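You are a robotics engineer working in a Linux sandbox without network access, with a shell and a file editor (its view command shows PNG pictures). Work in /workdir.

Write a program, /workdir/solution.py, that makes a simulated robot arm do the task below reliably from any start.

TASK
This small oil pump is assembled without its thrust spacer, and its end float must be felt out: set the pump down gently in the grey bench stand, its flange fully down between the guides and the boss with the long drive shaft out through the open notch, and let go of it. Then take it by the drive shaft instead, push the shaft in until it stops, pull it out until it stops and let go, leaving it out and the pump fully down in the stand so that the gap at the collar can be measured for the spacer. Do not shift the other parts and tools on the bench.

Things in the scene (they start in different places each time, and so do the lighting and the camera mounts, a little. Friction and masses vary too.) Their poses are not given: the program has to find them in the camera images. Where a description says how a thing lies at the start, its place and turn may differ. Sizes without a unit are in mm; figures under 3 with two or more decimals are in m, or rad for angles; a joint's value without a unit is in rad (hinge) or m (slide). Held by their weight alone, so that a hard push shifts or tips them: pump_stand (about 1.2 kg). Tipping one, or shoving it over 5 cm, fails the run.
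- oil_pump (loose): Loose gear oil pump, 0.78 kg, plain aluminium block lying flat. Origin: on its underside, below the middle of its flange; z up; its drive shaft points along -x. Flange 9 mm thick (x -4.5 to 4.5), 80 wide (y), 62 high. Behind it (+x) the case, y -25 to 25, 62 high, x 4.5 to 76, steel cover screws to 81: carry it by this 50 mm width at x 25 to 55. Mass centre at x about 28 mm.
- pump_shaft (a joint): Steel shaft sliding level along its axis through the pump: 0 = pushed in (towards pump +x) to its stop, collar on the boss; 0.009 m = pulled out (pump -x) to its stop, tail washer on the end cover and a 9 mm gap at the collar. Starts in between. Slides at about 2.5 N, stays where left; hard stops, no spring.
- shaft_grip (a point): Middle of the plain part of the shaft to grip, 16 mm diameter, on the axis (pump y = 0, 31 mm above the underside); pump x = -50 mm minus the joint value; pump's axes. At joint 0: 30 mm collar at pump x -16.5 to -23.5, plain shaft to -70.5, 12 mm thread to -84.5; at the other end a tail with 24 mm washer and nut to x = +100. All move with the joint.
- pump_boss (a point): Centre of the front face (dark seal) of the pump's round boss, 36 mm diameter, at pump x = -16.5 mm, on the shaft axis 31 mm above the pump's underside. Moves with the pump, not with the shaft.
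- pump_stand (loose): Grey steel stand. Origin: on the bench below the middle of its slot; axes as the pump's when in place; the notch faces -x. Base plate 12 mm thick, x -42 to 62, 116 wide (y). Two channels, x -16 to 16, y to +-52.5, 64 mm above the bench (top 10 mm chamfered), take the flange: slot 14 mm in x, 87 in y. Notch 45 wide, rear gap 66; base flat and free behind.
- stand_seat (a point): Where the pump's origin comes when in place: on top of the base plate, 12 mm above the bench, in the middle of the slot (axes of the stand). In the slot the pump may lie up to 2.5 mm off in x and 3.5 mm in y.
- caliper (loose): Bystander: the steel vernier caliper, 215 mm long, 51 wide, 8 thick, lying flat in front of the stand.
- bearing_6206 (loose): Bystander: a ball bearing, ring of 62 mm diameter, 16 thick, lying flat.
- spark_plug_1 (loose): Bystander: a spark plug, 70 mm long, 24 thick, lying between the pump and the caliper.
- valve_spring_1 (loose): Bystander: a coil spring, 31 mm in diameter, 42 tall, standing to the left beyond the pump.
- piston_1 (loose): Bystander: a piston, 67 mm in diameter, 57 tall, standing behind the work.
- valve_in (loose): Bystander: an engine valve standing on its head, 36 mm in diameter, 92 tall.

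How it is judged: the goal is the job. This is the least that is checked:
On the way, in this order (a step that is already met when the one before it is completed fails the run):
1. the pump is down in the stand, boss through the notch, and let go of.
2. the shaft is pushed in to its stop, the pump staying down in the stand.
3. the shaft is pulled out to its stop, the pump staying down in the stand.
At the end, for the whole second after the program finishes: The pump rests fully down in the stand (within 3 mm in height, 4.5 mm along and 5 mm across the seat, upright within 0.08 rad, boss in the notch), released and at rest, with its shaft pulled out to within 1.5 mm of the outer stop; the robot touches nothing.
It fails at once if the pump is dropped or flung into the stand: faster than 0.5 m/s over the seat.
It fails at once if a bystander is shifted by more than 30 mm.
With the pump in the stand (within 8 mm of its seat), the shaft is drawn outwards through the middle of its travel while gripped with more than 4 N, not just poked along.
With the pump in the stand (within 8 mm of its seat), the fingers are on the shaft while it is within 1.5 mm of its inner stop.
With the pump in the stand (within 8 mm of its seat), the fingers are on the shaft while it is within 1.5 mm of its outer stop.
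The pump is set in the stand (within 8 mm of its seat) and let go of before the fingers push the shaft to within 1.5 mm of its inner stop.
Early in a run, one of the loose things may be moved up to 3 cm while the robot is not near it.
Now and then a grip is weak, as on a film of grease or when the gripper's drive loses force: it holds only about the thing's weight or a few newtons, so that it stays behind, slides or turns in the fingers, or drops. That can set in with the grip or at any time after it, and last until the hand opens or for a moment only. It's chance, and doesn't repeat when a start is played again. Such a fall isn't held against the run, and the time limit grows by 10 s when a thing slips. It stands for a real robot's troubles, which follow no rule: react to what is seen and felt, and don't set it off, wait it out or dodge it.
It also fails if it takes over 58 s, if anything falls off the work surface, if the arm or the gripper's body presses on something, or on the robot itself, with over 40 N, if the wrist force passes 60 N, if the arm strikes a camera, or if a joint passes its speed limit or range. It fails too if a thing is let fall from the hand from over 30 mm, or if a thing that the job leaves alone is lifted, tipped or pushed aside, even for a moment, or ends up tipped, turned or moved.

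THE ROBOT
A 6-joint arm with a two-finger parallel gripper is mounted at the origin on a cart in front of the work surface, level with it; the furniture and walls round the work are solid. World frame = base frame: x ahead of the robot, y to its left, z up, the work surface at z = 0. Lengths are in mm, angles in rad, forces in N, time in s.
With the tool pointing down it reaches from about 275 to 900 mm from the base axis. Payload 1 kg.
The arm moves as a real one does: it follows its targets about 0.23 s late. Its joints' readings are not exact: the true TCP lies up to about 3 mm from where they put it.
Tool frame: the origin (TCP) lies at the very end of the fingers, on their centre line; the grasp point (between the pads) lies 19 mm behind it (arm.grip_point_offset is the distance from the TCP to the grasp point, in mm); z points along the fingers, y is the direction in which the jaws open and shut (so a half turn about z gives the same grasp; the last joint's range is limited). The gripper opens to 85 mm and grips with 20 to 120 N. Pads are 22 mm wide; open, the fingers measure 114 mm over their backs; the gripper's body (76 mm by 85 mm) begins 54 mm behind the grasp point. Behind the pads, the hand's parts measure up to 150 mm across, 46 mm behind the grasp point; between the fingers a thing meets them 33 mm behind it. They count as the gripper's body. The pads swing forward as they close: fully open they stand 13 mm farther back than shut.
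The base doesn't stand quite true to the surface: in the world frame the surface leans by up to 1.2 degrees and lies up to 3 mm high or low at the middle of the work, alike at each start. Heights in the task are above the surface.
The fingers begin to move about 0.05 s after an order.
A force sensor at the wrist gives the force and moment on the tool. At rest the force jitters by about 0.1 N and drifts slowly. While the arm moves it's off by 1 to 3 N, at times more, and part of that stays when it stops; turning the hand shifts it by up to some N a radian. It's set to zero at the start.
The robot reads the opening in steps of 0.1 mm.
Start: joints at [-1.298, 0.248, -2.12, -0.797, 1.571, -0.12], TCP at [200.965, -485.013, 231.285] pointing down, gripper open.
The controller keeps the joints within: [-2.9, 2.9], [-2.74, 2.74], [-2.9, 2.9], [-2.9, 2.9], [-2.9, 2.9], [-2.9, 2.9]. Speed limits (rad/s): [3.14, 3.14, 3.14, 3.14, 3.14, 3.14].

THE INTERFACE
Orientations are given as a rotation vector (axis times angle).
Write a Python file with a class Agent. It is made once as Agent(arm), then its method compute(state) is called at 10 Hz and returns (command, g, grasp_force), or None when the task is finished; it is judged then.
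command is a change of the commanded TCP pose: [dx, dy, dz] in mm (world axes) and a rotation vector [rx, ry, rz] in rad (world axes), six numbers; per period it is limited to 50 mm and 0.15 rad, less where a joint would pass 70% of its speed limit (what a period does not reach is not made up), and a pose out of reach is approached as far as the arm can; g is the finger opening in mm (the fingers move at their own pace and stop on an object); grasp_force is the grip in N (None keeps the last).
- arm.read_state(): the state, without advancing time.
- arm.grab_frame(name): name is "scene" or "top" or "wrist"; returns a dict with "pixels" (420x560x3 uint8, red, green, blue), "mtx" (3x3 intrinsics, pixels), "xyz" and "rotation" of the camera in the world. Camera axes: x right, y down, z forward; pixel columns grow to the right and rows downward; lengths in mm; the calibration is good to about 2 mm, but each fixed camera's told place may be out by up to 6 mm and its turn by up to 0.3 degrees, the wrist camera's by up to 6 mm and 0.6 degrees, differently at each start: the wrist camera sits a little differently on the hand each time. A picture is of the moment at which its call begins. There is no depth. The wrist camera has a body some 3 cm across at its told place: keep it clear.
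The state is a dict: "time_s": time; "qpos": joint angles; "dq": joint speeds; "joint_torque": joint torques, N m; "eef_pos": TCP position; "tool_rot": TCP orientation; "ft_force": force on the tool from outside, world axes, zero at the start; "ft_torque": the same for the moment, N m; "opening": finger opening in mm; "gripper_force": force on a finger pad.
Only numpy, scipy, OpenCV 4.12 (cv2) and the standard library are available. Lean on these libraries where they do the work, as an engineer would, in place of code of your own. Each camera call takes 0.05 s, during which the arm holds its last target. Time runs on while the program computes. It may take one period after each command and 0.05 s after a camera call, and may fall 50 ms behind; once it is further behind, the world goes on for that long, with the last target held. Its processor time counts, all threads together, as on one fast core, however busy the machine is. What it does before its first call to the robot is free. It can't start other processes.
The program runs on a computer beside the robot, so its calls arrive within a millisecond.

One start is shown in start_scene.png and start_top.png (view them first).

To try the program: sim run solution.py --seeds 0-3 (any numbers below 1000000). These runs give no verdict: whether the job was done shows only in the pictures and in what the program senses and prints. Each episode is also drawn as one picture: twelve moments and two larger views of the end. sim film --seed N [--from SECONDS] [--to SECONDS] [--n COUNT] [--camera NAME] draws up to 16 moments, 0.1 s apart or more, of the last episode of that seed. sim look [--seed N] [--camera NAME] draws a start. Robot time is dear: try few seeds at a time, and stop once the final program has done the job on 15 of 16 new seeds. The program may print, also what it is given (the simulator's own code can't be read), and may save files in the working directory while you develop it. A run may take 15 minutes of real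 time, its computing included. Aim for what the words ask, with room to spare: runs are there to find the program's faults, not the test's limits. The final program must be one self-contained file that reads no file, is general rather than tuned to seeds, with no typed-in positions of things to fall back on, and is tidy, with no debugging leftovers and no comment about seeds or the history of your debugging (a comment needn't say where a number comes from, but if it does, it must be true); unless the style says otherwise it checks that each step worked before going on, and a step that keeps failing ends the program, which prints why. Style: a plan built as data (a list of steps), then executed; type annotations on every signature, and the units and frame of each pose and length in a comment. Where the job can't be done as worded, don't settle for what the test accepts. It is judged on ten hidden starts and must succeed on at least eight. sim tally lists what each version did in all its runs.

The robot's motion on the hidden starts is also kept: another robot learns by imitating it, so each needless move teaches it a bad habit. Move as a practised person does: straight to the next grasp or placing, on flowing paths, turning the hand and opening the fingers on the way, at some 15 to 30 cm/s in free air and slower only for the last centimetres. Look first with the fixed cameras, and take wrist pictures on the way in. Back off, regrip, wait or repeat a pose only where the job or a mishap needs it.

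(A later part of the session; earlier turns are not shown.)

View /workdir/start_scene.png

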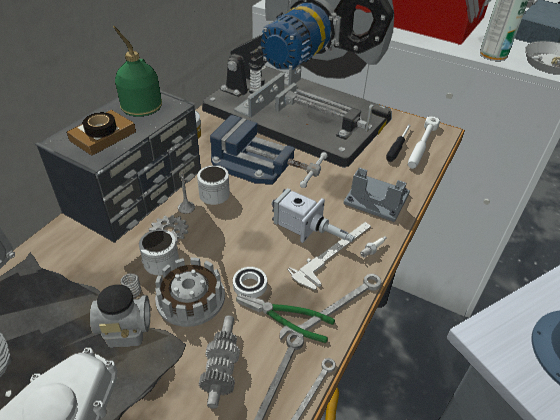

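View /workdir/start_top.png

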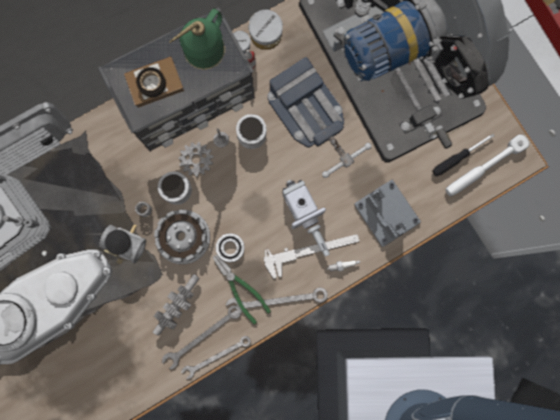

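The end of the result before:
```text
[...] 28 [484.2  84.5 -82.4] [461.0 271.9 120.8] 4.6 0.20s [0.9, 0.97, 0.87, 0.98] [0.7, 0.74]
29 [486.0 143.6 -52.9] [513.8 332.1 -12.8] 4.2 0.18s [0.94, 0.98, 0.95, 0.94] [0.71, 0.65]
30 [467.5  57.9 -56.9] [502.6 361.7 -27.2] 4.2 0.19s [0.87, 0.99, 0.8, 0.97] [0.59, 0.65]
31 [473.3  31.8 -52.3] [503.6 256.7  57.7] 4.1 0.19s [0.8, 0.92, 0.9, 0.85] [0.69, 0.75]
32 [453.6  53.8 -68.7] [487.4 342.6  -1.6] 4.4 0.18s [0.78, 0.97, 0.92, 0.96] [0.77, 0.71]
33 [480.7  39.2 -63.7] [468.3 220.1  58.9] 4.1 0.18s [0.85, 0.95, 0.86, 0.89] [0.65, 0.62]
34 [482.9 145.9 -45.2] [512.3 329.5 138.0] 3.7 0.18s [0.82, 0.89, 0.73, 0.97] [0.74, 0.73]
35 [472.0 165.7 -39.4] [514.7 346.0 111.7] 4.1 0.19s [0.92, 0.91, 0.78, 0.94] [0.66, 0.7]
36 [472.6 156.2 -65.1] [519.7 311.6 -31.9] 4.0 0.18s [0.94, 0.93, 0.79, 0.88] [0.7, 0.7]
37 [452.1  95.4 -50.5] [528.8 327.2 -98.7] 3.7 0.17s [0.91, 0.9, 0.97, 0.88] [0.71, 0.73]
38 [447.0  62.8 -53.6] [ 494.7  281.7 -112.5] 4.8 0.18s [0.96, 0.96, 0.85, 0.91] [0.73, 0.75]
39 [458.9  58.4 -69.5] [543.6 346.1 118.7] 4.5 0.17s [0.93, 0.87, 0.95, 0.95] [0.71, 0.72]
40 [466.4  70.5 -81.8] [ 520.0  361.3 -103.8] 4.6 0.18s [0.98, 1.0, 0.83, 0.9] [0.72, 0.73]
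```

```bash
cd /workdir; sim run dev.py --seeds 1,5 || sim run dev.py --seeds 1
```

```text
seed 1: ran (15.79 s, 0.14 s of it while the program computed)
  peaks (forces smoothed over 0.04 s; joint_speed as a share of its limit): {'wrist_N': 14.1, 'joint_speed': 0.28}
  printed:
    /workdir/data/run_1799221112_2148.pkl
      0.0 s  find the pump and the stand
      0.0 s  reach for the case
      4.5 s  grip the case
      5.0 s  carry the pump into the stand
      8.1 s  set the pump down
      9.4 s  let go of the case
      9.6 s  reach for the shaft
     11.3 s  grip the shaft
     11.8 s  push the shaft in
    Giving up on 'push the shaft in': no stop was felt
seed 5: ran (15.58 s, 0.13 s of it while the program computed)
  peaks (forces smoothed over 0.04 s; joint_speed as a share of its limit): {'wrist_N': 12.55, 'joint_speed': 0.52}
  printed:
    /workdir/data/run_1799221112_2150.pkl
      0.0 s  find the pump and the stand
      0.0 s  reach for the case
      4.7 s  grip the case
      5.0 s  carry the pump into the stand
      7.6 s  set the pump down
      8.9 s  let go of the case
      9.1 s  reach for the shaft
     10.7 s  grip the shaft
     11.2 s  push the shaft in
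    Giving up on 'push the shaft in': no stop was felt
seed 1 drawn, picture: /workdir/pics/film_7_1.png
seed 5 drawn, picture: /workdir/pics/film_7_5.png
2 run
```

```bash
cd /workdir; python show.py 2150 7 16 | cut -c1-200 | grep -v '^   ' ; python show.py 2148 1.5 16
```

View /tmp/a.png

```text
 7.03 [486.8 122.4  81.7]  -70 e [  0.1   0.1 -18.8] F [ 0.5  0.1 -9.8] My 0.07 o 49.2 g 87 
 7.13 [487.5 122.5  77.0]  -70 e [ -0.0  -0.6 -20.1] F [ 0.4 -0.0 -8.1] My 0.05 o 49.2 g 87 
 7.23 [487.3 122.3  70.4]  -70 e [ -0.1  -0.4 -22.4] F [ 0.4  0.1 -8.7] My 0.06 o 49.2 g 87 23ms
 7.38 [486.8 122.2  61.1]  -70 e [ -0.1   0.2 -19.1] F [ 0.9  0.4 -9.4] My 0.08 o 49.2 g 87 
 7.48 [487.4 122.5  56.3]  -70 e [ -0.0  -0.5 -17.9] F [ 0.1  1.4 -7.9] My 0.03 o 49.2 g 87 
 7.58 [486.3 122.2  49.0]  -70 e [  0.1   0.7 -11.3] F [ 0.9 -0.2 -9.4] My 0.07 o 49.2 g 87 25ms
 7.73 [485.4 122.1  41.0]  -70 e [ 0.3  1.5 -4.0] F [ 0.3  0.3 -9.5] My 0.07 o 49.2 g 87 
 7.83 [485.6 122.2  38.8]  -70 e [ 0.4  1.4 -2.5] F [-0.0 -0.2 -9.6] My 0.04 o 49.2 g 87 
 7.93 [486.7 122.3  38.3]  -70 e [ 0.1  0.2 -2.7] F [ 0.4  0.4 -8.9] My 0.06 o 49.2 g 87 
 8.03 [486.8 122.3  37.4]  -70 e [ 0.0  0.1 -2.5] F [ 0.0  0.2 -9.0] My 0.07 o 49.2 g 87 
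 8.13 [486.9 122.3  36.5]  -70 e [ 0.0  0.1 -2.4] F [-0.2  0.2 -8.8] My 0.03 o 49.2 g 87 
 8.23 [487.0 122.3  35.8]  -70 e [-0.0 -0.0 -2.4] F [ 0.1  0.2 -8.8] My 0.06 o 49.2 g 87 
 8.33 [487.0 122.3  35.1]  -70 e [-0.0  0.0 -2.3] F [-0.0  0.2 -8.6] My 0.06 o 49.2 g 87 
 8.43 [487.0 122.4  34.3]  -70 e [ 0.0 -0.0 -2.3] F [ 0.2  0.4 -8.7] My 0.05 o 49.2 g 87 
 8.53 [487.0 122.3  33.6]  -70 e [-0.0 -0.0 -2.2] F [ 0.1  0.4 -8.8] My 0.05 o 49.2 g 87 
 8.63 [487.0 122.3  32.9]  -70 e [ 0.0 -0.0 -2.2] F [-0.0  0.5 -8.8] My 0.05 o 49.2 g 87 
 8.73 [487.6 122.5  32.8]  -70 e [-0.1 -0.6 -2.8] F [ 0.2  0.1 -6.1] My 0.01 o 49.2 g 87 
 8.83 [488.2 122.6  32.7]  -70 e [0.0 0.0 0.0] F [-0.1 -1.1 -2.3] My -0.03 o 49.2 g 87 
 8.93 [488.8 122.6  32.6]  -70 e [-0.1 -0.6  0.1] F [-0.3 -2.3  2.5] My -0.06 o 49.2 g 87 
 9.03 [489.1 122.7  32.3]  -70 e [-0.2 -0.9  0.3] F [ 0.1 -0.3 -0.3] My -0.02 o 54.9 g 0 
 9.13 [489.9 122.9  32.7]  -70 e [-0.3 -1.7  8.0] F [-0.5  0.8  0.5] My -0.03 o 65.9 g 0 
 9.23 [488.7 122.7  31.8]  -70 e [-0.1 -0.5 38.3] F [0.1 0.6 0.1] My -0.01 o 66.0 g 0 23ms
 9.38 [489.3 122.7  37.0]  -70 e [-8.3 -1.0 45.5] F [-0.1  0.6  0.0] My -0.00 o 66.0 g 0 
 9.48 [488.7 122.6  47.0]  -70 e [-24.2  -0.2  42.3] F [ 0.0 -1.0 -1.7] My -0.01 o 66.0 g 0 
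 9.58 [491.0 123.5  65.7]  -70 e [-57.8  -2.3  24.5] F [ 1.2 -0.2  1.0] My 0.07 o 66.0 g 0 23ms
 9.73 [487.0 135.3  83.6]  -70 e [-60.7  -2.4   6.5] F [0.6 1.0 1.1] My 0.01 o 66.0 g 0 
 9.83 [480.8 150.2  87.8]  -70 e [-54.6  -1.6   1.1] F [ 0.6 -0.5  1.0] My 0.02 o 60.1 g 0 
 9.93 [473.7 169.4  89.7]  -70 e [-38.1  -0.8 -14.2] F [-0.5  0.2 -0.0] My 0.01 o 45.3 g 0 24ms
10.08 [465.1 190.3  89.7]  -70 e [-15.5   0.1 -24.2] F [-0.1 -0.5  0.1] My -0.05 o 32.1 g 0 
10.18 [462.5 197.8  86.8]  -70 e [ -7.6   0.0 -25.6] F [-0.4  0.9  1.6] My -0.03 o 32.1 g 0 
10.28 [460.3 201.6  77.0]  -70 e [ -3.4   0.7 -32.3] F [ 0.7 -0.3 -0.6] My -0.00 o 32.1 g 0 23ms
10.43 [458.9 203.6  65.0]  -70 e [ -1.1   1.4 -30.7] F [-0.7 -0.3 -0.3] My -0.02 o 32.1 g 0 
10.53 [460.4 204.7  58.5]  -70 e [ -0.5  -0.4 -28.8] F [-0.0  0.7  1.2] My -0.01 o 32.1 g 0 
10.63 [459.6 204.7  46.9]  -70 e [ -0.3   0.3 -17.1] F [-0.2  0.5 -0.1] My -0.00 o 32.1 g 0 24ms
10.78 [459.2 204.6  34.4]  -70 e [-0.2  0.7 -4.6] F [ 0.2  0.5 -0.2] My -0.01 o 32.1 g 0 
10.88 [459.6 204.9  31.5]  -70 e [-0.1  0.3 -1.8] F [ 0.3 -0.2  0.2] My -0.01 o 32.1 g 0 
10.98 [459.9 205.1  30.8]  -70 e [-0.0 -0.2 -1.0] F [0.1 0.2 0.3] My -0.01 o 26.0 g 0 
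11.08 [460.0 205.1  30.6]  -70 e [-0.0 -0.2 -0.8] F [ 0.1 -1.5  2.9] My -0.02 o 14.2 g 41 
11.18 [460.0 205.2  30.5]  -70 e [ 0.8 -0.2 -0.8] F [ 0.2 -2.6  4.2] My -0.01 o 14.2 g 41 
11.28 [460.1 205.2  30.4]  -70 e [ 1.7 -0.3 -0.7] F [-0.1 -2.8  5.0] My -0.04 o 14.2 g 41 
11.38 [460.0 205.3  30.4]  -70 e [ 2.5 -0.3 -0.6] F [-0.2 -2.7  5.5] My -0.06 o 14.2 g 41 
11.48 [460.0 205.3  30.3]  -70 e [ 3.3 -0.3 -0.6] F [-0.3 -2.9  5.6] My -0.06 o 14.2 g 41 
11.58 [460.1 205.3  30.3]  -70 e [ 4.1 -0.3 -0.6] F [-0.3 -2.5  5.4] My -0.05 o 14.2 g 41 
11.68 [460.2 205.3  30.4]  -70 e [ 4.8 -0.4 -0.7] F [-0.4 -2.5  5.6] My -0.12 o 14.2 g 41 
11.78 [460.4 205.1  30.5]  -70 e [ 5.5 -0.6 -0.8] F [-1.5 -2.6  5.4] My -0.30 o 14.2 g 41 
11.88 [460.6 204.9  30.5]  -70 e [ 6.0 -0.7 -0.8] F [-2.4 -2.4  5.4] My -0.47 o 14.2 g 41 
11.98 [460.9 204.2  30.5]  -70 e [ 6.0 -0.7 -0.8] F [-2.5 -2.7  5.7] My -0.47 o 14.2 g 41 
12.08 [461.2 203.4  30.5]  -70 e [ 6.0 -0.7 -0.8] F [-2.6 -2.9  5.9] My -0.47 o 14.2 g 41 
12.18 [461.4 202.7  30.5]  -70 e [ 6.0 -0.7 -0.8] F [-2.2 -3.4  6.6] My -0.47 o 14.2 g 42 
12.28 [461.7 202.1  30.5]  -70 e [ 6.2 -0.7 -0.7] F [-2.8 -3.8  6.7] My -0.56 o 14.2 g 42 
12.38 [461.7 202.0  30.5]  -70 e [ 6.9 -0.8 -0.8] F [-4.3 -4.3  7.4] My -0.84 o 14.2 g 42 
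12.48 [462.0 201.3  30.5]  -70 e [ 6.9 -0.8 -0.8] F [-4.4 -4.5  7.2] My -0.83 o 14.2 g 42 
12.58 [462.3 200.8  30.5]  -70 e [ 7.1 -0.9 -0.8] F [-4.7 -4.4  7.0] My -0.90 o 14.2 g 42 
12.68 [462.7 200.1  30.6]  -70 e [ 7.1 -1.1 -0.8] F [-4.4 -3.3  5.9] My -0.90 o 14.2 g 41 
12.78 [463.1 199.8  30.6]  -70 e [ 7.6 -1.3 -0.8] F [-5.3 -2.0  4.6] My -1.04 o 14.2 g 41 
12.88 [463.5 199.0  30.6]  -70 e [ 7.4 -1.4 -0.8] F [-5.1 -1.2  3.5] My -0.97 o 14.2 g 41 
12.98 [463.8 198.3  30.6]  -70 e [ 7.5 -1.4 -0.9] F [-5.4 -1.0  3.2] My -0.99 o 14.2 g 41 
13.08 [464.2 197.6  30.6]  -70 e [ 7.4 -1.5 -0.9] F [-5.2 -0.4  2.9] My -0.98 o 14.2 g 41 
13.18 [464.5 196.8  30.6]  -70 e [ 7.4 -1.6 -0.9] F [-5.0 -0.6  2.3] My -0.97 o 14.2 g 41 
13.28 [464.8 196.1  30.6]  -70 e [ 7.4 -1.6 -0.9] F [-4.9 -0.4  2.2] My -0.94 o 14.2 g 41 
13.38 [465.1 195.3  30.6]  -70 e [ 7.4 -1.7 -0.9] F [-4.9 -0.4  2.2] My -0.95 o 14.2 g 41 
13.48 [465.5 194.6  30.6]  -70 e [ 7.4 -1.7 -0.9] F [-4.9 -0.4  2.0] My -0.94 o 14.2 g 41 
13.58 [465.8 193.8  30.6]  -70 e [ 7.4 -1.8 -0.9] F [-5.0 -0.3  1.9] My -0.94 o 14.2 g 41 
13.68 [466.1 193.1  30.6]  -70 e [ 7.4 -1.8 -0.9] F [-4.8 -0.3  1.9] My -0.94 o 14.2 g 41 
13.78 [466.4 192.3  30.6]  -70 e [ 7.4 -1.8 -0.9] F [-4.8 -0.1  2.0] My -0.94 o 14.2 g 41 
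13.88 [466.7 191.6  30.6]  -70 e [ 7.3 -1.9 -0.9] F [-4.9 -0.1  1.9] My -0.94 o 14.2 g 41 
13.98 [467.0 190.8  30.6]  -70 e [ 7.3 -1.9 -0.9] F [-4.8 -0.0  2.0] My -0.94 o 14.2 g 41 
14.08 [467.3 190.1  30.6]  -70 e [ 7.3 -1.9 -0.9] F [-4.8 -0.3  1.7] My -0.93 o 14.2 g 41 
14.18 [467.6 189.3  30.6]  -70 e [ 7.3 -2.0 -0.9] F [-5.2 -0.2  2.0] My -0.94 o 14.2 g 41 
14.28 [468.0 188.5  30.6]  -70 e [ 6.5 -2.0 -0.9] F [-4.8  0.1  1.5] My -0.94 o 14.2 g 41 
 1.54 [ 306.6 -229.0  232.0]  -32 e [-32.1 104.3  -0.8] F [-0.3  0.8  0.3] My -0.02 o 84.9 g 0 12ms
       [('pump', 0, 0), ('stand', 0, 0)] 0 pump [506.4 302.1   1.1  -0.0   0.0  45.0] stand [470.1  32.3  -0.9   0.0  -0.0 -38.5] tr 4.4 rel [-139.5  233.7   -9.9    0.0    0.0   83.5]
 1.69 [ 322.7 -189.9  232.6]  -26 e [-28.5  91.5  -1.3] F [-0.5 -0.1 -0.1] My -0.04 o 84.9 g 0 
 1.79 [ 333.3 -164.7  232.6]  -23 e [-29.3  93.0  -1.3] F [-1.8  0.2  0.6] My -0.02 o 84.9 g 0 
 1.89 [ 345.2 -135.8  232.5]  -19 e [-34.5 104.1  -1.2] F [-0.4  0.6  1.3] My -0.00 o 84.9 g 0 16ms
       [('pump', 0, 0), ('stand', 76, 76)] 0 pump [507.1 301.2   1.6  -0.0   0.0  45.0] stand [470.8  31.7   0.2  -0.0  -0.0 -39.4] tr 4.4 rel [-143.1  231.2  -10.5   -0.0    0.0   84.4]
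 2.04 [358.8 -95.3 231.8]  -13 e [-27.8  92.0  -4.2] F [-1.2  0.1 -0.0] My -0.04 o 84.9 g 0 
 2.14 [368.9 -70.1 231.7]  -10 e [-28.2  93.8  -9.9] F [-1.1  1.8 -0.3] My -0.01 o 84.9 g 0 
 2.24 [380.3 -41.3 230.3]   -6 e [-31.0 106.0 -14.9] F [ 0.3  3.0 -0.7] My -0.00 o 84.9 g 0 18ms
       [('pump', 0, 0), ('stand', 112, 115)] 0 pump [508.4 298.9   1.4  -0.0   0.0  45.0] stand [471.9  28.4  -0.2  -0.0   0.0 -39.3] tr 4.5 rel [-143.1  232.4  -10.3   -0.0    0.0   84.3]
 2.39 [396.0  -2.2 225.3]   -0 e [-26.7  93.5 -17.9] F [-0.1  1.5  0.7] My -0.02 o 84.9 g 0 
 2.49 [406.5  22.9 221.6]    3 e [-27.3  95.3 -21.5] F [-0.3  1.3  0.1] My -0.03 o 84.9 g 0 
 2.59 [419.1  51.5 216.3]    7 e [-31.4 106.9 -24.7] F [-1.0  2.2  0.2] My 0.00 o 84.9 g 0 27ms
       [('pump', 22, 25), ('stand', 131, 140)] 0 pump [509.0 298.4   1.3  -0.0   0.0  45.0] stand [472.6  27.6  -0.4  -0.0  -0.0 -39.3] tr 4.5 rel [-143.5  232.4  -10.3   -0.0    0.0   84.3]
 2.74 [434.9  90.8 205.9]   13 e [-26.9  94.2 -23.3] F [-0.4  0.4  1.4] My 0.00 o 84.9 g 0 
 2.84 [445.5 115.8 200.2]   16 e [-27.5  96.0 -26.5] F [0.4 0.5 0.3] My -0.02 o 84.9 g 0 
 2.94 [458.3 144.6 193.2]   20 e [-32.2 107.1 -31.9] F [-0.8  0.3  1.0] My 0.01 o 84.9 g 0 23ms
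       [('pump', 112, 114), ('stand', 125, 128)] 0 pump [507.7 297.8   0.9   0.0  -0.1  45.7] stand [472.3  26.8  -0.2  -0.0  -0.0 -39.5] tr 4.2 rel [-144.9  231.7  -10.8    0.1   -0.1   85.1]
 3.09 [474.2 184.2 180.5]   26 e [-27.4  92.4 -30.4] F [-1.1  1.2 -1.8] My 0.01 o 84.9 g 0 
 3.19 [484.9 209.2 173.0]   29 e [-26.2  87.1 -34.8] F [ 0.1  1.0 -1.0] My -0.02 o 84.9 g 0 
 3.29 [497.3 237.8 163.4]   34 e [-23.8  78.9 -42.1] F [-0.9  2.6 -0.7] My 0.04 o 79.5 g 0 24ms
       [('pump', 190, 199), ('stand', 86, 91)] 0 pump [508.7 297.2   0.2   0.1  -0.0  45.8] stand [472.6  25.9  -0.1   0.0  -0.1 -39.6] tr 4.4 rel [-145.1  232.0  -11.7    0.1   -0.0   85.4]
 3.44 [510.4 273.3 146.3]   39 e [-13.3  50.6 -38.7] F [-0.7  1.6  1.0] My 0.06 o 66.0 g 0 
 3.54 [518.2 290.8 136.6]   41 e [ -8.6  33.7 -43.6] F [-1.8  0.5 -0.4] My 0.04 o 66.0 g 0 
 3.64 [524.2 305.6 123.3]   43 e [ -3.6  18.4 -46.0] F [-0.4  1.9 -1.4] My 0.05 o 66.0 g 0 26ms
       [('pump', 214, 226), ('stand', 14, 15)] 0 pump [508.8 297.0  -0.1   0.1   0.0  45.8] stand [472.6  25.6  -0.1   0.0  -0.1 -39.6] tr 4.5 rel [-145.2  232.1  -11.9    0.1    0.1   85.5]
 3.79 [528.1 316.8 102.4]   45 e [  0.5   7.3 -27.7] F [-0.8  1.9 -0.7] My 0.02 o 66.0 g 0 
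 3.89 [530.6 320.0  92.2]   46 e [  0.7   3.2 -28.0] F [-1.3  1.3  0.7] My 0.06 o 66.0 g 0 
 3.99 [531.1 320.6  81.6]   46 e [  0.8   2.4 -33.9] F [-1.8  0.5 -0.9] My -0.01 o 66.0 g 0 21ms
       [('pump', 194, 212), ('stand', 0, 0)] 0 pump [508.9 296.7  -0.3   0.0   0.1  45.8] stand [472.6  25.4  -0.1   0.0  -0.1 -39.7] tr 4.5 rel [-145.2  232.1  -12.0    0.1    0.1   85.5]
 4.14 [532.9 321.6  71.1]   46 e [  0.1   0.4 -34.4] F [-1.0  1.6  0.2] My 0.01 o 66.0 g 0 
 4.24 [533.9 322.2  62.8]   46 e [ -0.2  -0.7 -36.9] F [-0.8  1.4  0.6] My 0.03 o 66.0 g 0 
 4.34 [533.2 321.9  50.1]   46 e [  0.1  -0.1 -29.7] F [-0.9  0.9  0.2] My -0.00 o 66.0 g 0 22ms
       [('pump', 172, 194), ('stand', 0, 0)] 0 pump [508.9 296.5  -0.4   0.0   0.2  45.9] stand [472.6  25.2  -0.1   0.0  -0.1 -39.7] tr 4.5 rel [-145.3  232.0  -12.2    0.1    0.3   85.6]
 4.49 [532.9 321.6  33.5]   46 e [  0.3   0.3 -13.0] F [-1.2  1.5 -0.2] My 0.00 o 66.0 g 0 
 4.59 [533.1 321.8  27.2]   46 e [ 0.2 -0.0 -6.7] F [-0.8  1.1  0.3] My 0.03 o 66.0 g 0 
 4.69 [533.1 321.8  23.0]   46 e [ 0.2  0.1 -2.6] F [-0.7  1.0 -0.5] My 0.02 o 66.0 g 0 
 4.79 [533.4 321.9  21.7]   46 e [ 0.0 -0.2 -1.3] F [-1.1  1.3  0.2] My 0.01 o 60.1 g 0 
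 4.89 [533.8 322.3  21.9]   46 e [-0.0 -0.8 -1.4] F [-1.3  2.2 -3.7] My 0.06 o 49.0 g 87 
 4.99 [534.0 322.3  21.8]   46 e [-0.1 -0.9  6.6] F [-2.2 -0.0  4.1] My -0.37 o 49.0 g 88 
 5.09 [534.0 322.3  21.8]   46 e [-0.1 -0.9 36.7] F [-1.7 -0.6  5.5] My -0.51 o 49.0 g 89 24ms
       [('pump', 131, 161), ('stand', 0, 0)] 0 pump [-36.0   0.0  22.4 179.9  -0.8  -0.4] stand [472.7  25.2  -0.1   0.0  -0.1 -39.7] tr 4.6 rel [-145.2  232.0  -12.5   -0.0    0.6   86.0]
 5.24 [532.7 321.5  21.9]   46 e [ 0.4  0.6 56.5] F [-0.8  1.9 -5.5] My 0.29 o 49.0 g 87 
 5.34 [529.3 320.0  29.2]   46 e [ 6.3 -2.3 63.6] F [ -1.9  -1.5 -10.2] My -0.12 o 49.0 g 87 
 5.44 [533.0 321.8  51.9]   46 e [ 20.0 -29.3  52.6] F [-0.3  2.3 -6.1] My 0.22 o 49.0 g 87 21ms
       [('pump', 129, 160), ('stand', 0, 0)] 0 pump [-36.0   0.1  22.4 179.9  -0.7  -0.4] stand [472.7  25.2  -0.1   0.0  -0.1 -39.7] tr 4.6 rel [-145.5  230.9   17.9    0.0    0.9   86.0]
 5.59 [532.4 320.2  78.9]   45 e [ 33.8 -49.4  25.6] F [-1.8  2.4 -5.8] My 0.14 o 49.0 g 87 
 5.69 [530.5 310.4  89.9]   42 e [ 44.0 -63.1  14.6] F [-2.6  2.1 -7.2] My 0.20 o 49.0 g 87 
 5.79 [529.0 290.1  98.0]   37 e [ 54.7 -80.1   6.5] F [-1.2  2.8 -5.6] My 0.23 o 49.0 g 87 25ms
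       [('pump', 130, 158), ('stand', 26, 27)] 0 pump [-36.0   0.1  22.5 179.9  -0.7  -0.5] stand [472.7  25.2  -0.1   0.0  -0.1 -39.7] tr 4.6 rel [-133.9  204.8   63.8    0.0    0.9   77.1]
 5.94 [524.3 254.0 100.5]   28 e [ 50.2 -71.8   4.0] F [ 0.7 -0.8 -7.2] My -0.03 o 49.0 g 87 
 6.04 [522.2 234.5 101.9]   22 e [ 54.3 -77.8   2.6] F [-1.5  2.1 -5.4] My 0.16 o 49.0 g 87 
 6.14 [520.0 207.0 102.2]   15 e [ 60.8 -88.9   2.4] F [-0.9  2.7 -6.1] My 0.12 o 49.0 g 87 25ms
       [('pump', 128, 154), ('stand', 112, 112)] 0 pump [-35.9   0.0  22.5 179.9  -0.7  -0.5] stand [472.6  25.5  -0.2   0.1  -0.1 -39.6] tr 4.6 rel [-100.1  140.7   68.0   -0.1    1.3   55.0]
 6.29 [516.0 163.9 102.3]    4 e [ 51.2 -75.6   2.3] F [ 2.5 -0.9 -6.7] My 0.11 o 49.0 g 87 
 6.39 [513.5 142.0 102.7]   -3 e [ 52.8 -77.5   1.8] F [-2.6  2.7 -6.4] My 0.06 o 49.0 g 87 
 6.49 [511.1 114.1 102.9]  -10 e [ 52.2 -76.8   1.8] F [ 0.1  1.2 -7.3] My 0.08 o 49.0 g 87 25ms
       [('pump', 139, 159), ('stand', 157, 157)] 0 pump [-35.6   0.6  22.6 179.9  -0.6  -0.5] stand [473.2  25.2  -0.4   0.2  -0.1 -39.7] tr 4.6 rel [-58.3  74.6  68.7  -0.3   1.1  29.9]
 6.64 [506.9  72.1 102.9]  -21 e [ 35.1 -51.3   1.8] F [ 1.6 -1.9 -6.5] My 0.23 o 49.0 g 87 
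 6.74 [504.6  51.7 103.1]  -27 e [ 27.6 -39.5   1.6] F [ 0.2  0.1 -5.4] My 0.02 o 49.0 g 87 
 6.84 [502.8  31.6 103.2]  -32 e [ 16.6 -23.6 -11.2] F [-0.4  1.0 -8.2] My 0.09 o 49.0 g 87 23ms
       [('pump', 100, 117), ('stand', 83, 84)] 0 pump [-35.5   0.6  22.6 179.9  -0.6  -0.5] stand [473.3  25.3  -0.5   0.1  -0.0 -39.7] tr 4.6 rel [-16.6  18.7  69.2  -0.4   1.0   7.8]
 6.99 [500.9  13.3 103.2]  -37 e [  6.4  -8.3 -12.7] F [ 0.4 -0.1 -6.6] My 0.11 o 49.0 g 87 
 7.09 [502.6   7.8 103.1]  -39 e [  1.5  -5.2 -12.5] F [ 0.4  0.7 -4.5] My 0.16 o 49.0 g 87 
 7.19 [500.9   5.1  96.1]  -40 e [  1.1  -2.0 -14.6] F [-0.5  0.1 -7.6] My 0.05 o 49.0 g 87 23ms
       [('pump', 108, 128), ('stand', 67, 75)] 0 pump [-35.5   0.6  22.6 179.9  -0.6  -0.5] stand [473.3  25.3  -0.4   0.1  -0.0 -39.7] tr 4.6 rel [-1.3  1.6 62.0 -0.3  0.7  0.6]
 7.34 [500.7   3.7  91.9]  -40 e [  0.4  -0.8 -16.4] F [-0.2  0.2 -6.1] My 0.08 o 49.0 g 87 
 7.44 [501.9   3.3  89.5]  -40 e [ -0.9  -1.2 -19.9] F [-0.1  1.0 -5.1] My 0.11 o 49.0 g 87 
 7.54 [500.6   3.2  82.6]  -40 e [  0.0  -0.3 -22.0] F [-0.7  0.1 -6.5] My 0.03 o 49.0 g 87 25ms
       [('pump', 115, 135), ('stand', 55, 65)] 0 pump [-35.5   0.6  22.5 179.9  -0.7  -0.5] stand [473.2  25.3  -0.5   0.1  -0.0 -39.7] tr 4.6 rel [-0.3  0.2 48.5 -0.2  0.7  0.1]
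 7.69 [500.4   3.0  73.7]  -40 e [  0.0  -0.0 -19.2] F [ 0.2  0.2 -6.7] My 0.06 o 49.0 g 87 
 7.79 [501.1   2.9  68.9]  -40 e [ -0.5  -0.5 -20.3] F [ 0.3  0.4 -5.1] My 0.09 o 49.0 g 87 
 7.89 [500.5   2.9  61.9]  -40 e [ -0.1  -0.0 -22.3] F [-0.1  0.6 -6.9] My 0.05 o 49.0 g 87 28ms
       [('pump', 119, 135), ('stand', 63, 68)] 0 pump [-35.5   0.6  22.5 179.9  -0.7  -0.5] stand [473.2  25.3  -0.5   0.1  -0.0 -39.6] tr 4.7 rel [-0.2 -0.0 27.8 -0.2  0.7 -0.0]
 8.04 [500.0   2.9  52.7]  -40 e [  0.3   0.3 -14.2] F [-0.5  0.3 -7.0] My 0.07 o 49.0 g 87 
 8.14 [500.3   2.9  47.7]  -40 e [ 0.1  0.1 -9.9] F [ 0.5  1.5 -5.3] My 0.14 o 49.0 g 87 
 8.24 [498.6   3.1  41.5]  -40 e [ 1.5  1.0 -4.4] F [-1.1  0.5 -7.8] My 0.00 o 49.0 g 87 
 8.34 [499.0   3.0  39.2]  -40 e [ 1.1  0.9 -2.8] F [ 0.3  0.1 -6.6] My 0.08 o 49.0 g 87 
 8.44 [499.9   3.0  38.3]  -40 e [ 0.4  0.3 -2.6] F [-0.2  0.5 -6.6] My 0.06 o 49.0 g 87 
 8.54 [500.2   2.9  37.4]  -40 e [ 0.2  0.2 -2.5] F [-0.3  0.5 -6.5] My 0.07 o 49.0 g 87 
 8.64 [500.3   2.9  36.7]  -40 e [ 0.1  0.1 -2.4] F [-0.3  0.3 -6.3] My 0.07 o 49.0 g 87 
 8.74 [500.4   3.0  35.9]  -40 e [ 0.0  0.0 -2.3] F [-0.1  0.5 -6.4] My 0.06 o 49.0 g 87 
 8.84 [500.4   2.9  35.2]  -40 e [-0.0  0.0 -2.3] F [-0.1  0.4 -6.2] My 0.06 o 49.0 g 87 
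 8.94 [500.4   2.9  34.4]  -40 e [-0.0  0.0 -2.3] F [-0.3  0.3 -6.4] My 0.07 o 49.0 g 87 
 9.04 [500.5   2.9  33.7]  -40 e [-0.0 -0.0 -2.2] F [-0.1  0.5 -6.5] My 0.06 o 49.0 g 87 
 9.14 [500.8   3.0  33.4]  -40 e [-0.3 -0.2 -2.6] F [-0.4  0.2 -4.3] My -0.06 o 49.0 g 87 
 9.24 [501.4   3.0  33.2]  -40 e [-0.7 -0.7 -3.2] F [-0.8 -0.3 -0.5] My -0.31 o 49.0 g 88 
 9.34 [502.0   3.1  33.2]  -40 e [0.0 0.0 0.0] F [-1.6 -1.2  3.8] My -0.59 o 49.0 g 88 
 9.44 [502.5   3.1  33.1]  -40 e [-0.4 -0.3  0.1] F [-2.7 -1.9  9.8] My -1.06 o 49.0 g 89 
 9.54 [502.6   2.9  32.3]  -40 e [-0.6 -0.2  0.8] F [-0.6  1.4 -0.3] My -0.04 o 54.9 g 0 
 9.64 [503.2   2.9  32.6]  -40 e [-1.1 -0.6  8.5] F [-0.1  1.5  0.5] My -0.01 o 65.9 g 0 
 9.74 [502.0   2.9  31.9]  -40 e [-0.2  0.2 38.5] F [0.0 1.2 0.3] My -0.02 o 66.0 g 0 24ms
       [('pump', 108, 122), ('stand', 70, 74)] 0 pump [475.2  25.4  10.4   0.1   0.8 -39.7] stand [473.1  25.3  -0.9   0.1   0.0 -39.7] tr 4.7 rel [ 1.5  1.5 -0.7  0.1  0.8 -0.1]
 9.89 [502.8   2.8  37.3]  -40 e [-8.8 -0.2 45.4] F [0.2 0.8 0.0] My -0.01 o 66.0 g 0 
 9.99 [502.4   2.7  47.4]  -40 e [-24.5   0.2  42.1] F [-0.4  0.7 -2.5] My -0.04 o 66.0 g 0 
10.09 [503.6   2.9  66.4]  -40 e [-59.9  -0.6  24.0] F [1.7 1.0 0.4] My 0.06 o 66.0 g 0 23ms
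       [('pump', 102, 114), ('stand', 114, 116)] 0 pump [475.3  25.7  10.6   0.2   0.8 -39.8] stand [473.2  25.3  -1.0   0.1   0.0 -39.7] tr 4.7 rel [ 1.4  1.7 -0.4  0.2  0.8 -0.2]
10.24 [493.9  11.1  84.2]  -40 e [-63.1  -0.7   6.1] F [0.3 0.6 1.2] My -0.02 o 66.0 g 0 
10.34 [480.6  21.6  88.0]  -40 e [-56.5  -0.2   2.3] F [2.0 0.5 0.4] My 0.01 o 60.1 g 0 
10.44 [463.8  35.2  89.2]  -40 e [-39.5   0.7 -12.5] F [-0.2  0.4  1.3] My -0.04 o 45.3 g 0 22ms
       [('pump', 170, 182), ('stand', 148, 158)] 0 pump [475.6  26.0  10.4   0.4   0.7 -40.1] stand [473.1  25.2  -1.1   0.1   0.0 -39.7] tr 4.7 rel [ 1.4  2.1 -0.5  0.3  0.7 -0.4]
10.59 [446.4  49.8  90.2]  -40 e [-16.7   0.5 -24.0] F [-0.3  0.8 -0.2] My -0.08 o 32.1 g 0 
10.69 [442.3  55.3  88.9]  -40 e [-10.1  -1.1 -27.6] F [0.1 0.3 1.4] My -0.03 o 32.1 g 0 
10.79 [438.5  58.2  80.0]  -40 e [ -5.3  -0.8 -18.7] F [-1.0  1.0  0.2] My -0.04 o 32.1 g 0 22ms
       [('pump', 141, 141), ('stand', 186, 192)] 0 pump [475.6  26.0  10.2   0.4   0.6 -40.1] stand [473.1  25.3  -1.2   0.1   0.0 -39.7] tr 4.7 rel [ 1.6  2.1 -0.6  0.3  0.6 -0.5]
10.94 [436.3  59.7  68.3]  -40 e [ -2.6  -0.6 -15.0] F [-0.2  1.0  0.1] My -0.02 o 32.1 g 0 
11.04 [435.5  60.3  64.7]  -40 e [ -1.6  -0.5 -22.3] F [-0.2  0.3  0.1] My -0.03 o 32.1 g 0 
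11.14 [435.7  60.7  61.2]  -40 e [ -1.5  -0.9 -31.4] F [0.1 0.7 0.1] My -0.02 o 32.1 g 0 23ms
       [('pump', 153, 154), ('stand', 204, 216)] 0 pump [475.7  26.0  10.2   0.4   0.6 -40.2] stand [473.1  25.3  -1.3   0.1   0.0 -39.7] tr 4.7 rel [ 1.6  2.1 -0.5  0.3  0.5 -0.5]
11.29 [433.8  60.9  49.0]  -40 e [  0.1   0.2 -19.2] F [-0.4  0.4 -0.5] My -0.04 o 32.1 g 0 
11.39 [433.1  60.9  41.1]  -40 e [  0.6   0.6 -11.3] F [ 0.7  0.8 -0.0] My 0.00 o 32.1 g 0 
11.49 [431.7  60.9  33.4]  -40 e [ 1.7  1.5 -3.6] F [ 0.2  0.4 -0.8] My -0.01 o 32.1 g 0 
11.59 [432.9  60.9  31.1]  -40 e [ 0.8  0.7 -1.3] F [-0.2  0.5 -0.2] My -0.01 o 26.0 g 0 
11.69 [433.6  61.1  30.7]  -40 e [ 0.4  0.2 -0.9] F [-2.0 -0.6  3.6] My -0.38 o 14.2 g 41 
11.79 [433.7  61.2  30.5]  -40 e [ 1.2  0.0 -0.7] F [-2.3 -0.9  4.2] My -0.44 o 14.2 g 41 
11.89 [434.0  61.2  30.4]  -40 e [ 1.7 -0.2 -0.6] F [-2.3 -0.9  5.0] My -0.48 o 14.2 g 42 
11.99 [434.2  61.1  30.3]  -40 e [ 2.3 -0.2 -0.5] F [-2.1 -1.5  5.2] My -0.47 o 14.2 g 42 
12.09 [434.6  60.8  30.4]  -40 e [ 2.6 -0.2 -0.5] F [-2.3 -2.1  4.9] My -0.48 o 14.2 g 42 
12.19 [435.1  60.6  30.4]  -40 e [ 2.9 -0.4 -0.6] F [-2.8 -2.6  4.7] My -0.51 o 14.2 g 41 
12.29 [436.1  60.7  30.5]  -40 e [ 3.0 -1.1 -0.7] F [-2.7 -1.9  4.8] My -0.53 o 14.2 g 41 
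12.39 [436.8  60.0  30.4]  -40 e [ 2.7 -1.0 -0.6] F [-2.4 -1.6  5.3] My -0.49 o 14.2 g 42 
12.49 [437.6  59.3  30.3]  -40 e [ 2.5 -1.0 -0.5] F [-2.9 -1.4  6.1] My -0.48 o 14.2 g 42 
12.59 [438.2  58.9  30.3]  -40 e [ 2.6 -1.1 -0.5] F [-4.0 -1.3  7.5] My -0.70 o 14.2 g 42 
12.69 [438.2  58.9  30.1]  -40 e [ 3.4 -1.1 -0.2] F [-6.4 -1.8  9.5] My -1.05 o 14.2 g 42 
12.79 [438.6  58.8  30.0]  -40 e [ 3.8 -1.3 -0.2] F [-6.7 -1.5  9.8] My -1.11 o 14.2 g 42 
12.89 [439.3  58.5  30.0]  -40 e [ 3.9 -1.5 -0.2] F [-6.6 -0.8  9.8] My -1.15 o 14.2 g 42 
12.99 [440.0  58.2  29.9]  -40 e [ 4.0 -1.7 -0.1] F [-6.4 -0.6 10.2] My -1.16 o 14.2 g 42 
13.09 [440.7  57.8  29.9]  -40 e [ 4.0 -1.8 -0.1] F [-6.9 -0.1 10.3] My -1.17 o 14.2 g 42 
13.19 [441.3  57.4  29.8]  -40 e [ 4.0 -1.9 -0.0] F [-7.0 -0.5 10.6] My -1.19 o 14.2 g 42 
13.29 [442.0  56.9  29.8]  -40 e [ 4.0 -2.0 -0.0] F [-7.1  0.0 10.9] My -1.19 o 14.2 g 42 
13.39 [442.6  56.5  29.8]  -40 e [ 4.1 -2.0  0.1] F [-7.1 -0.0 11.1] My -1.19 o 14.2 g 42 
13.49 [443.2  56.0  29.7]  -40 e [ 4.1 -2.1  0.1] F [-7.2 -0.0 11.5] My -1.20 o 14.2 g 42 
13.59 [443.8  55.6  29.6]  -40 e [ 4.1 -2.1  0.2] F [-7.0 -0.0 11.5] My -1.20 o 14.2 g 42 
13.69 [444.5  55.1  29.6]  -40 e [ 4.1 -2.1  0.2] F [-7.1  0.2 11.6] My -1.20 o 14.2 g 42 
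13.79 [445.1  54.6  29.5]  -40 e [ 4.2 -2.2  0.3] F [-7.2  0.4 11.6] My -1.21 o 14.2 g 42 
13.89 [445.7  54.1  29.5]  -40 e [ 4.2 -2.2  0.3] F [-7.3  0.3 11.7] My -1.21 o 14.2 g 42 
13.99 [446.3  53.6  29.5]  -40 e [ 4.2 -2.2  0.3] F [-7.3  0.5 11.9] My -1.21 o 14.2 g 42 
14.09 [447.0  53.1  29.5]  -40 e [ 4.2 -2.2  0.3] F [-7.5  0.5 12.0] My -1.20 o 14.2 g 42 
14.19 [447.6  52.6  29.5]  -40 e [ 4.2 -2.2  0.3] F [-7.1  0.6 12.3] My -1.21 o 14.2 g 42 
14.29 [448.2  52.1  29.5]  -40 e [ 4.2 -2.3  0.3] F [-7.6  0.6 12.1] My -1.21 o 14.2 g 42 
14.39 [448.8  51.6  29.5]  -40 e [ 4.2 -2.3  0.3] F [-7.5  0.3 12.0] My -1.21 o 14.2 g 42 
14.49 [449.4  51.2  29.5]  -40 e [ 3.4 -2.3  0.3] F [-7.7  0.4 11.8] My -1.21 o 14.2 g 42
```

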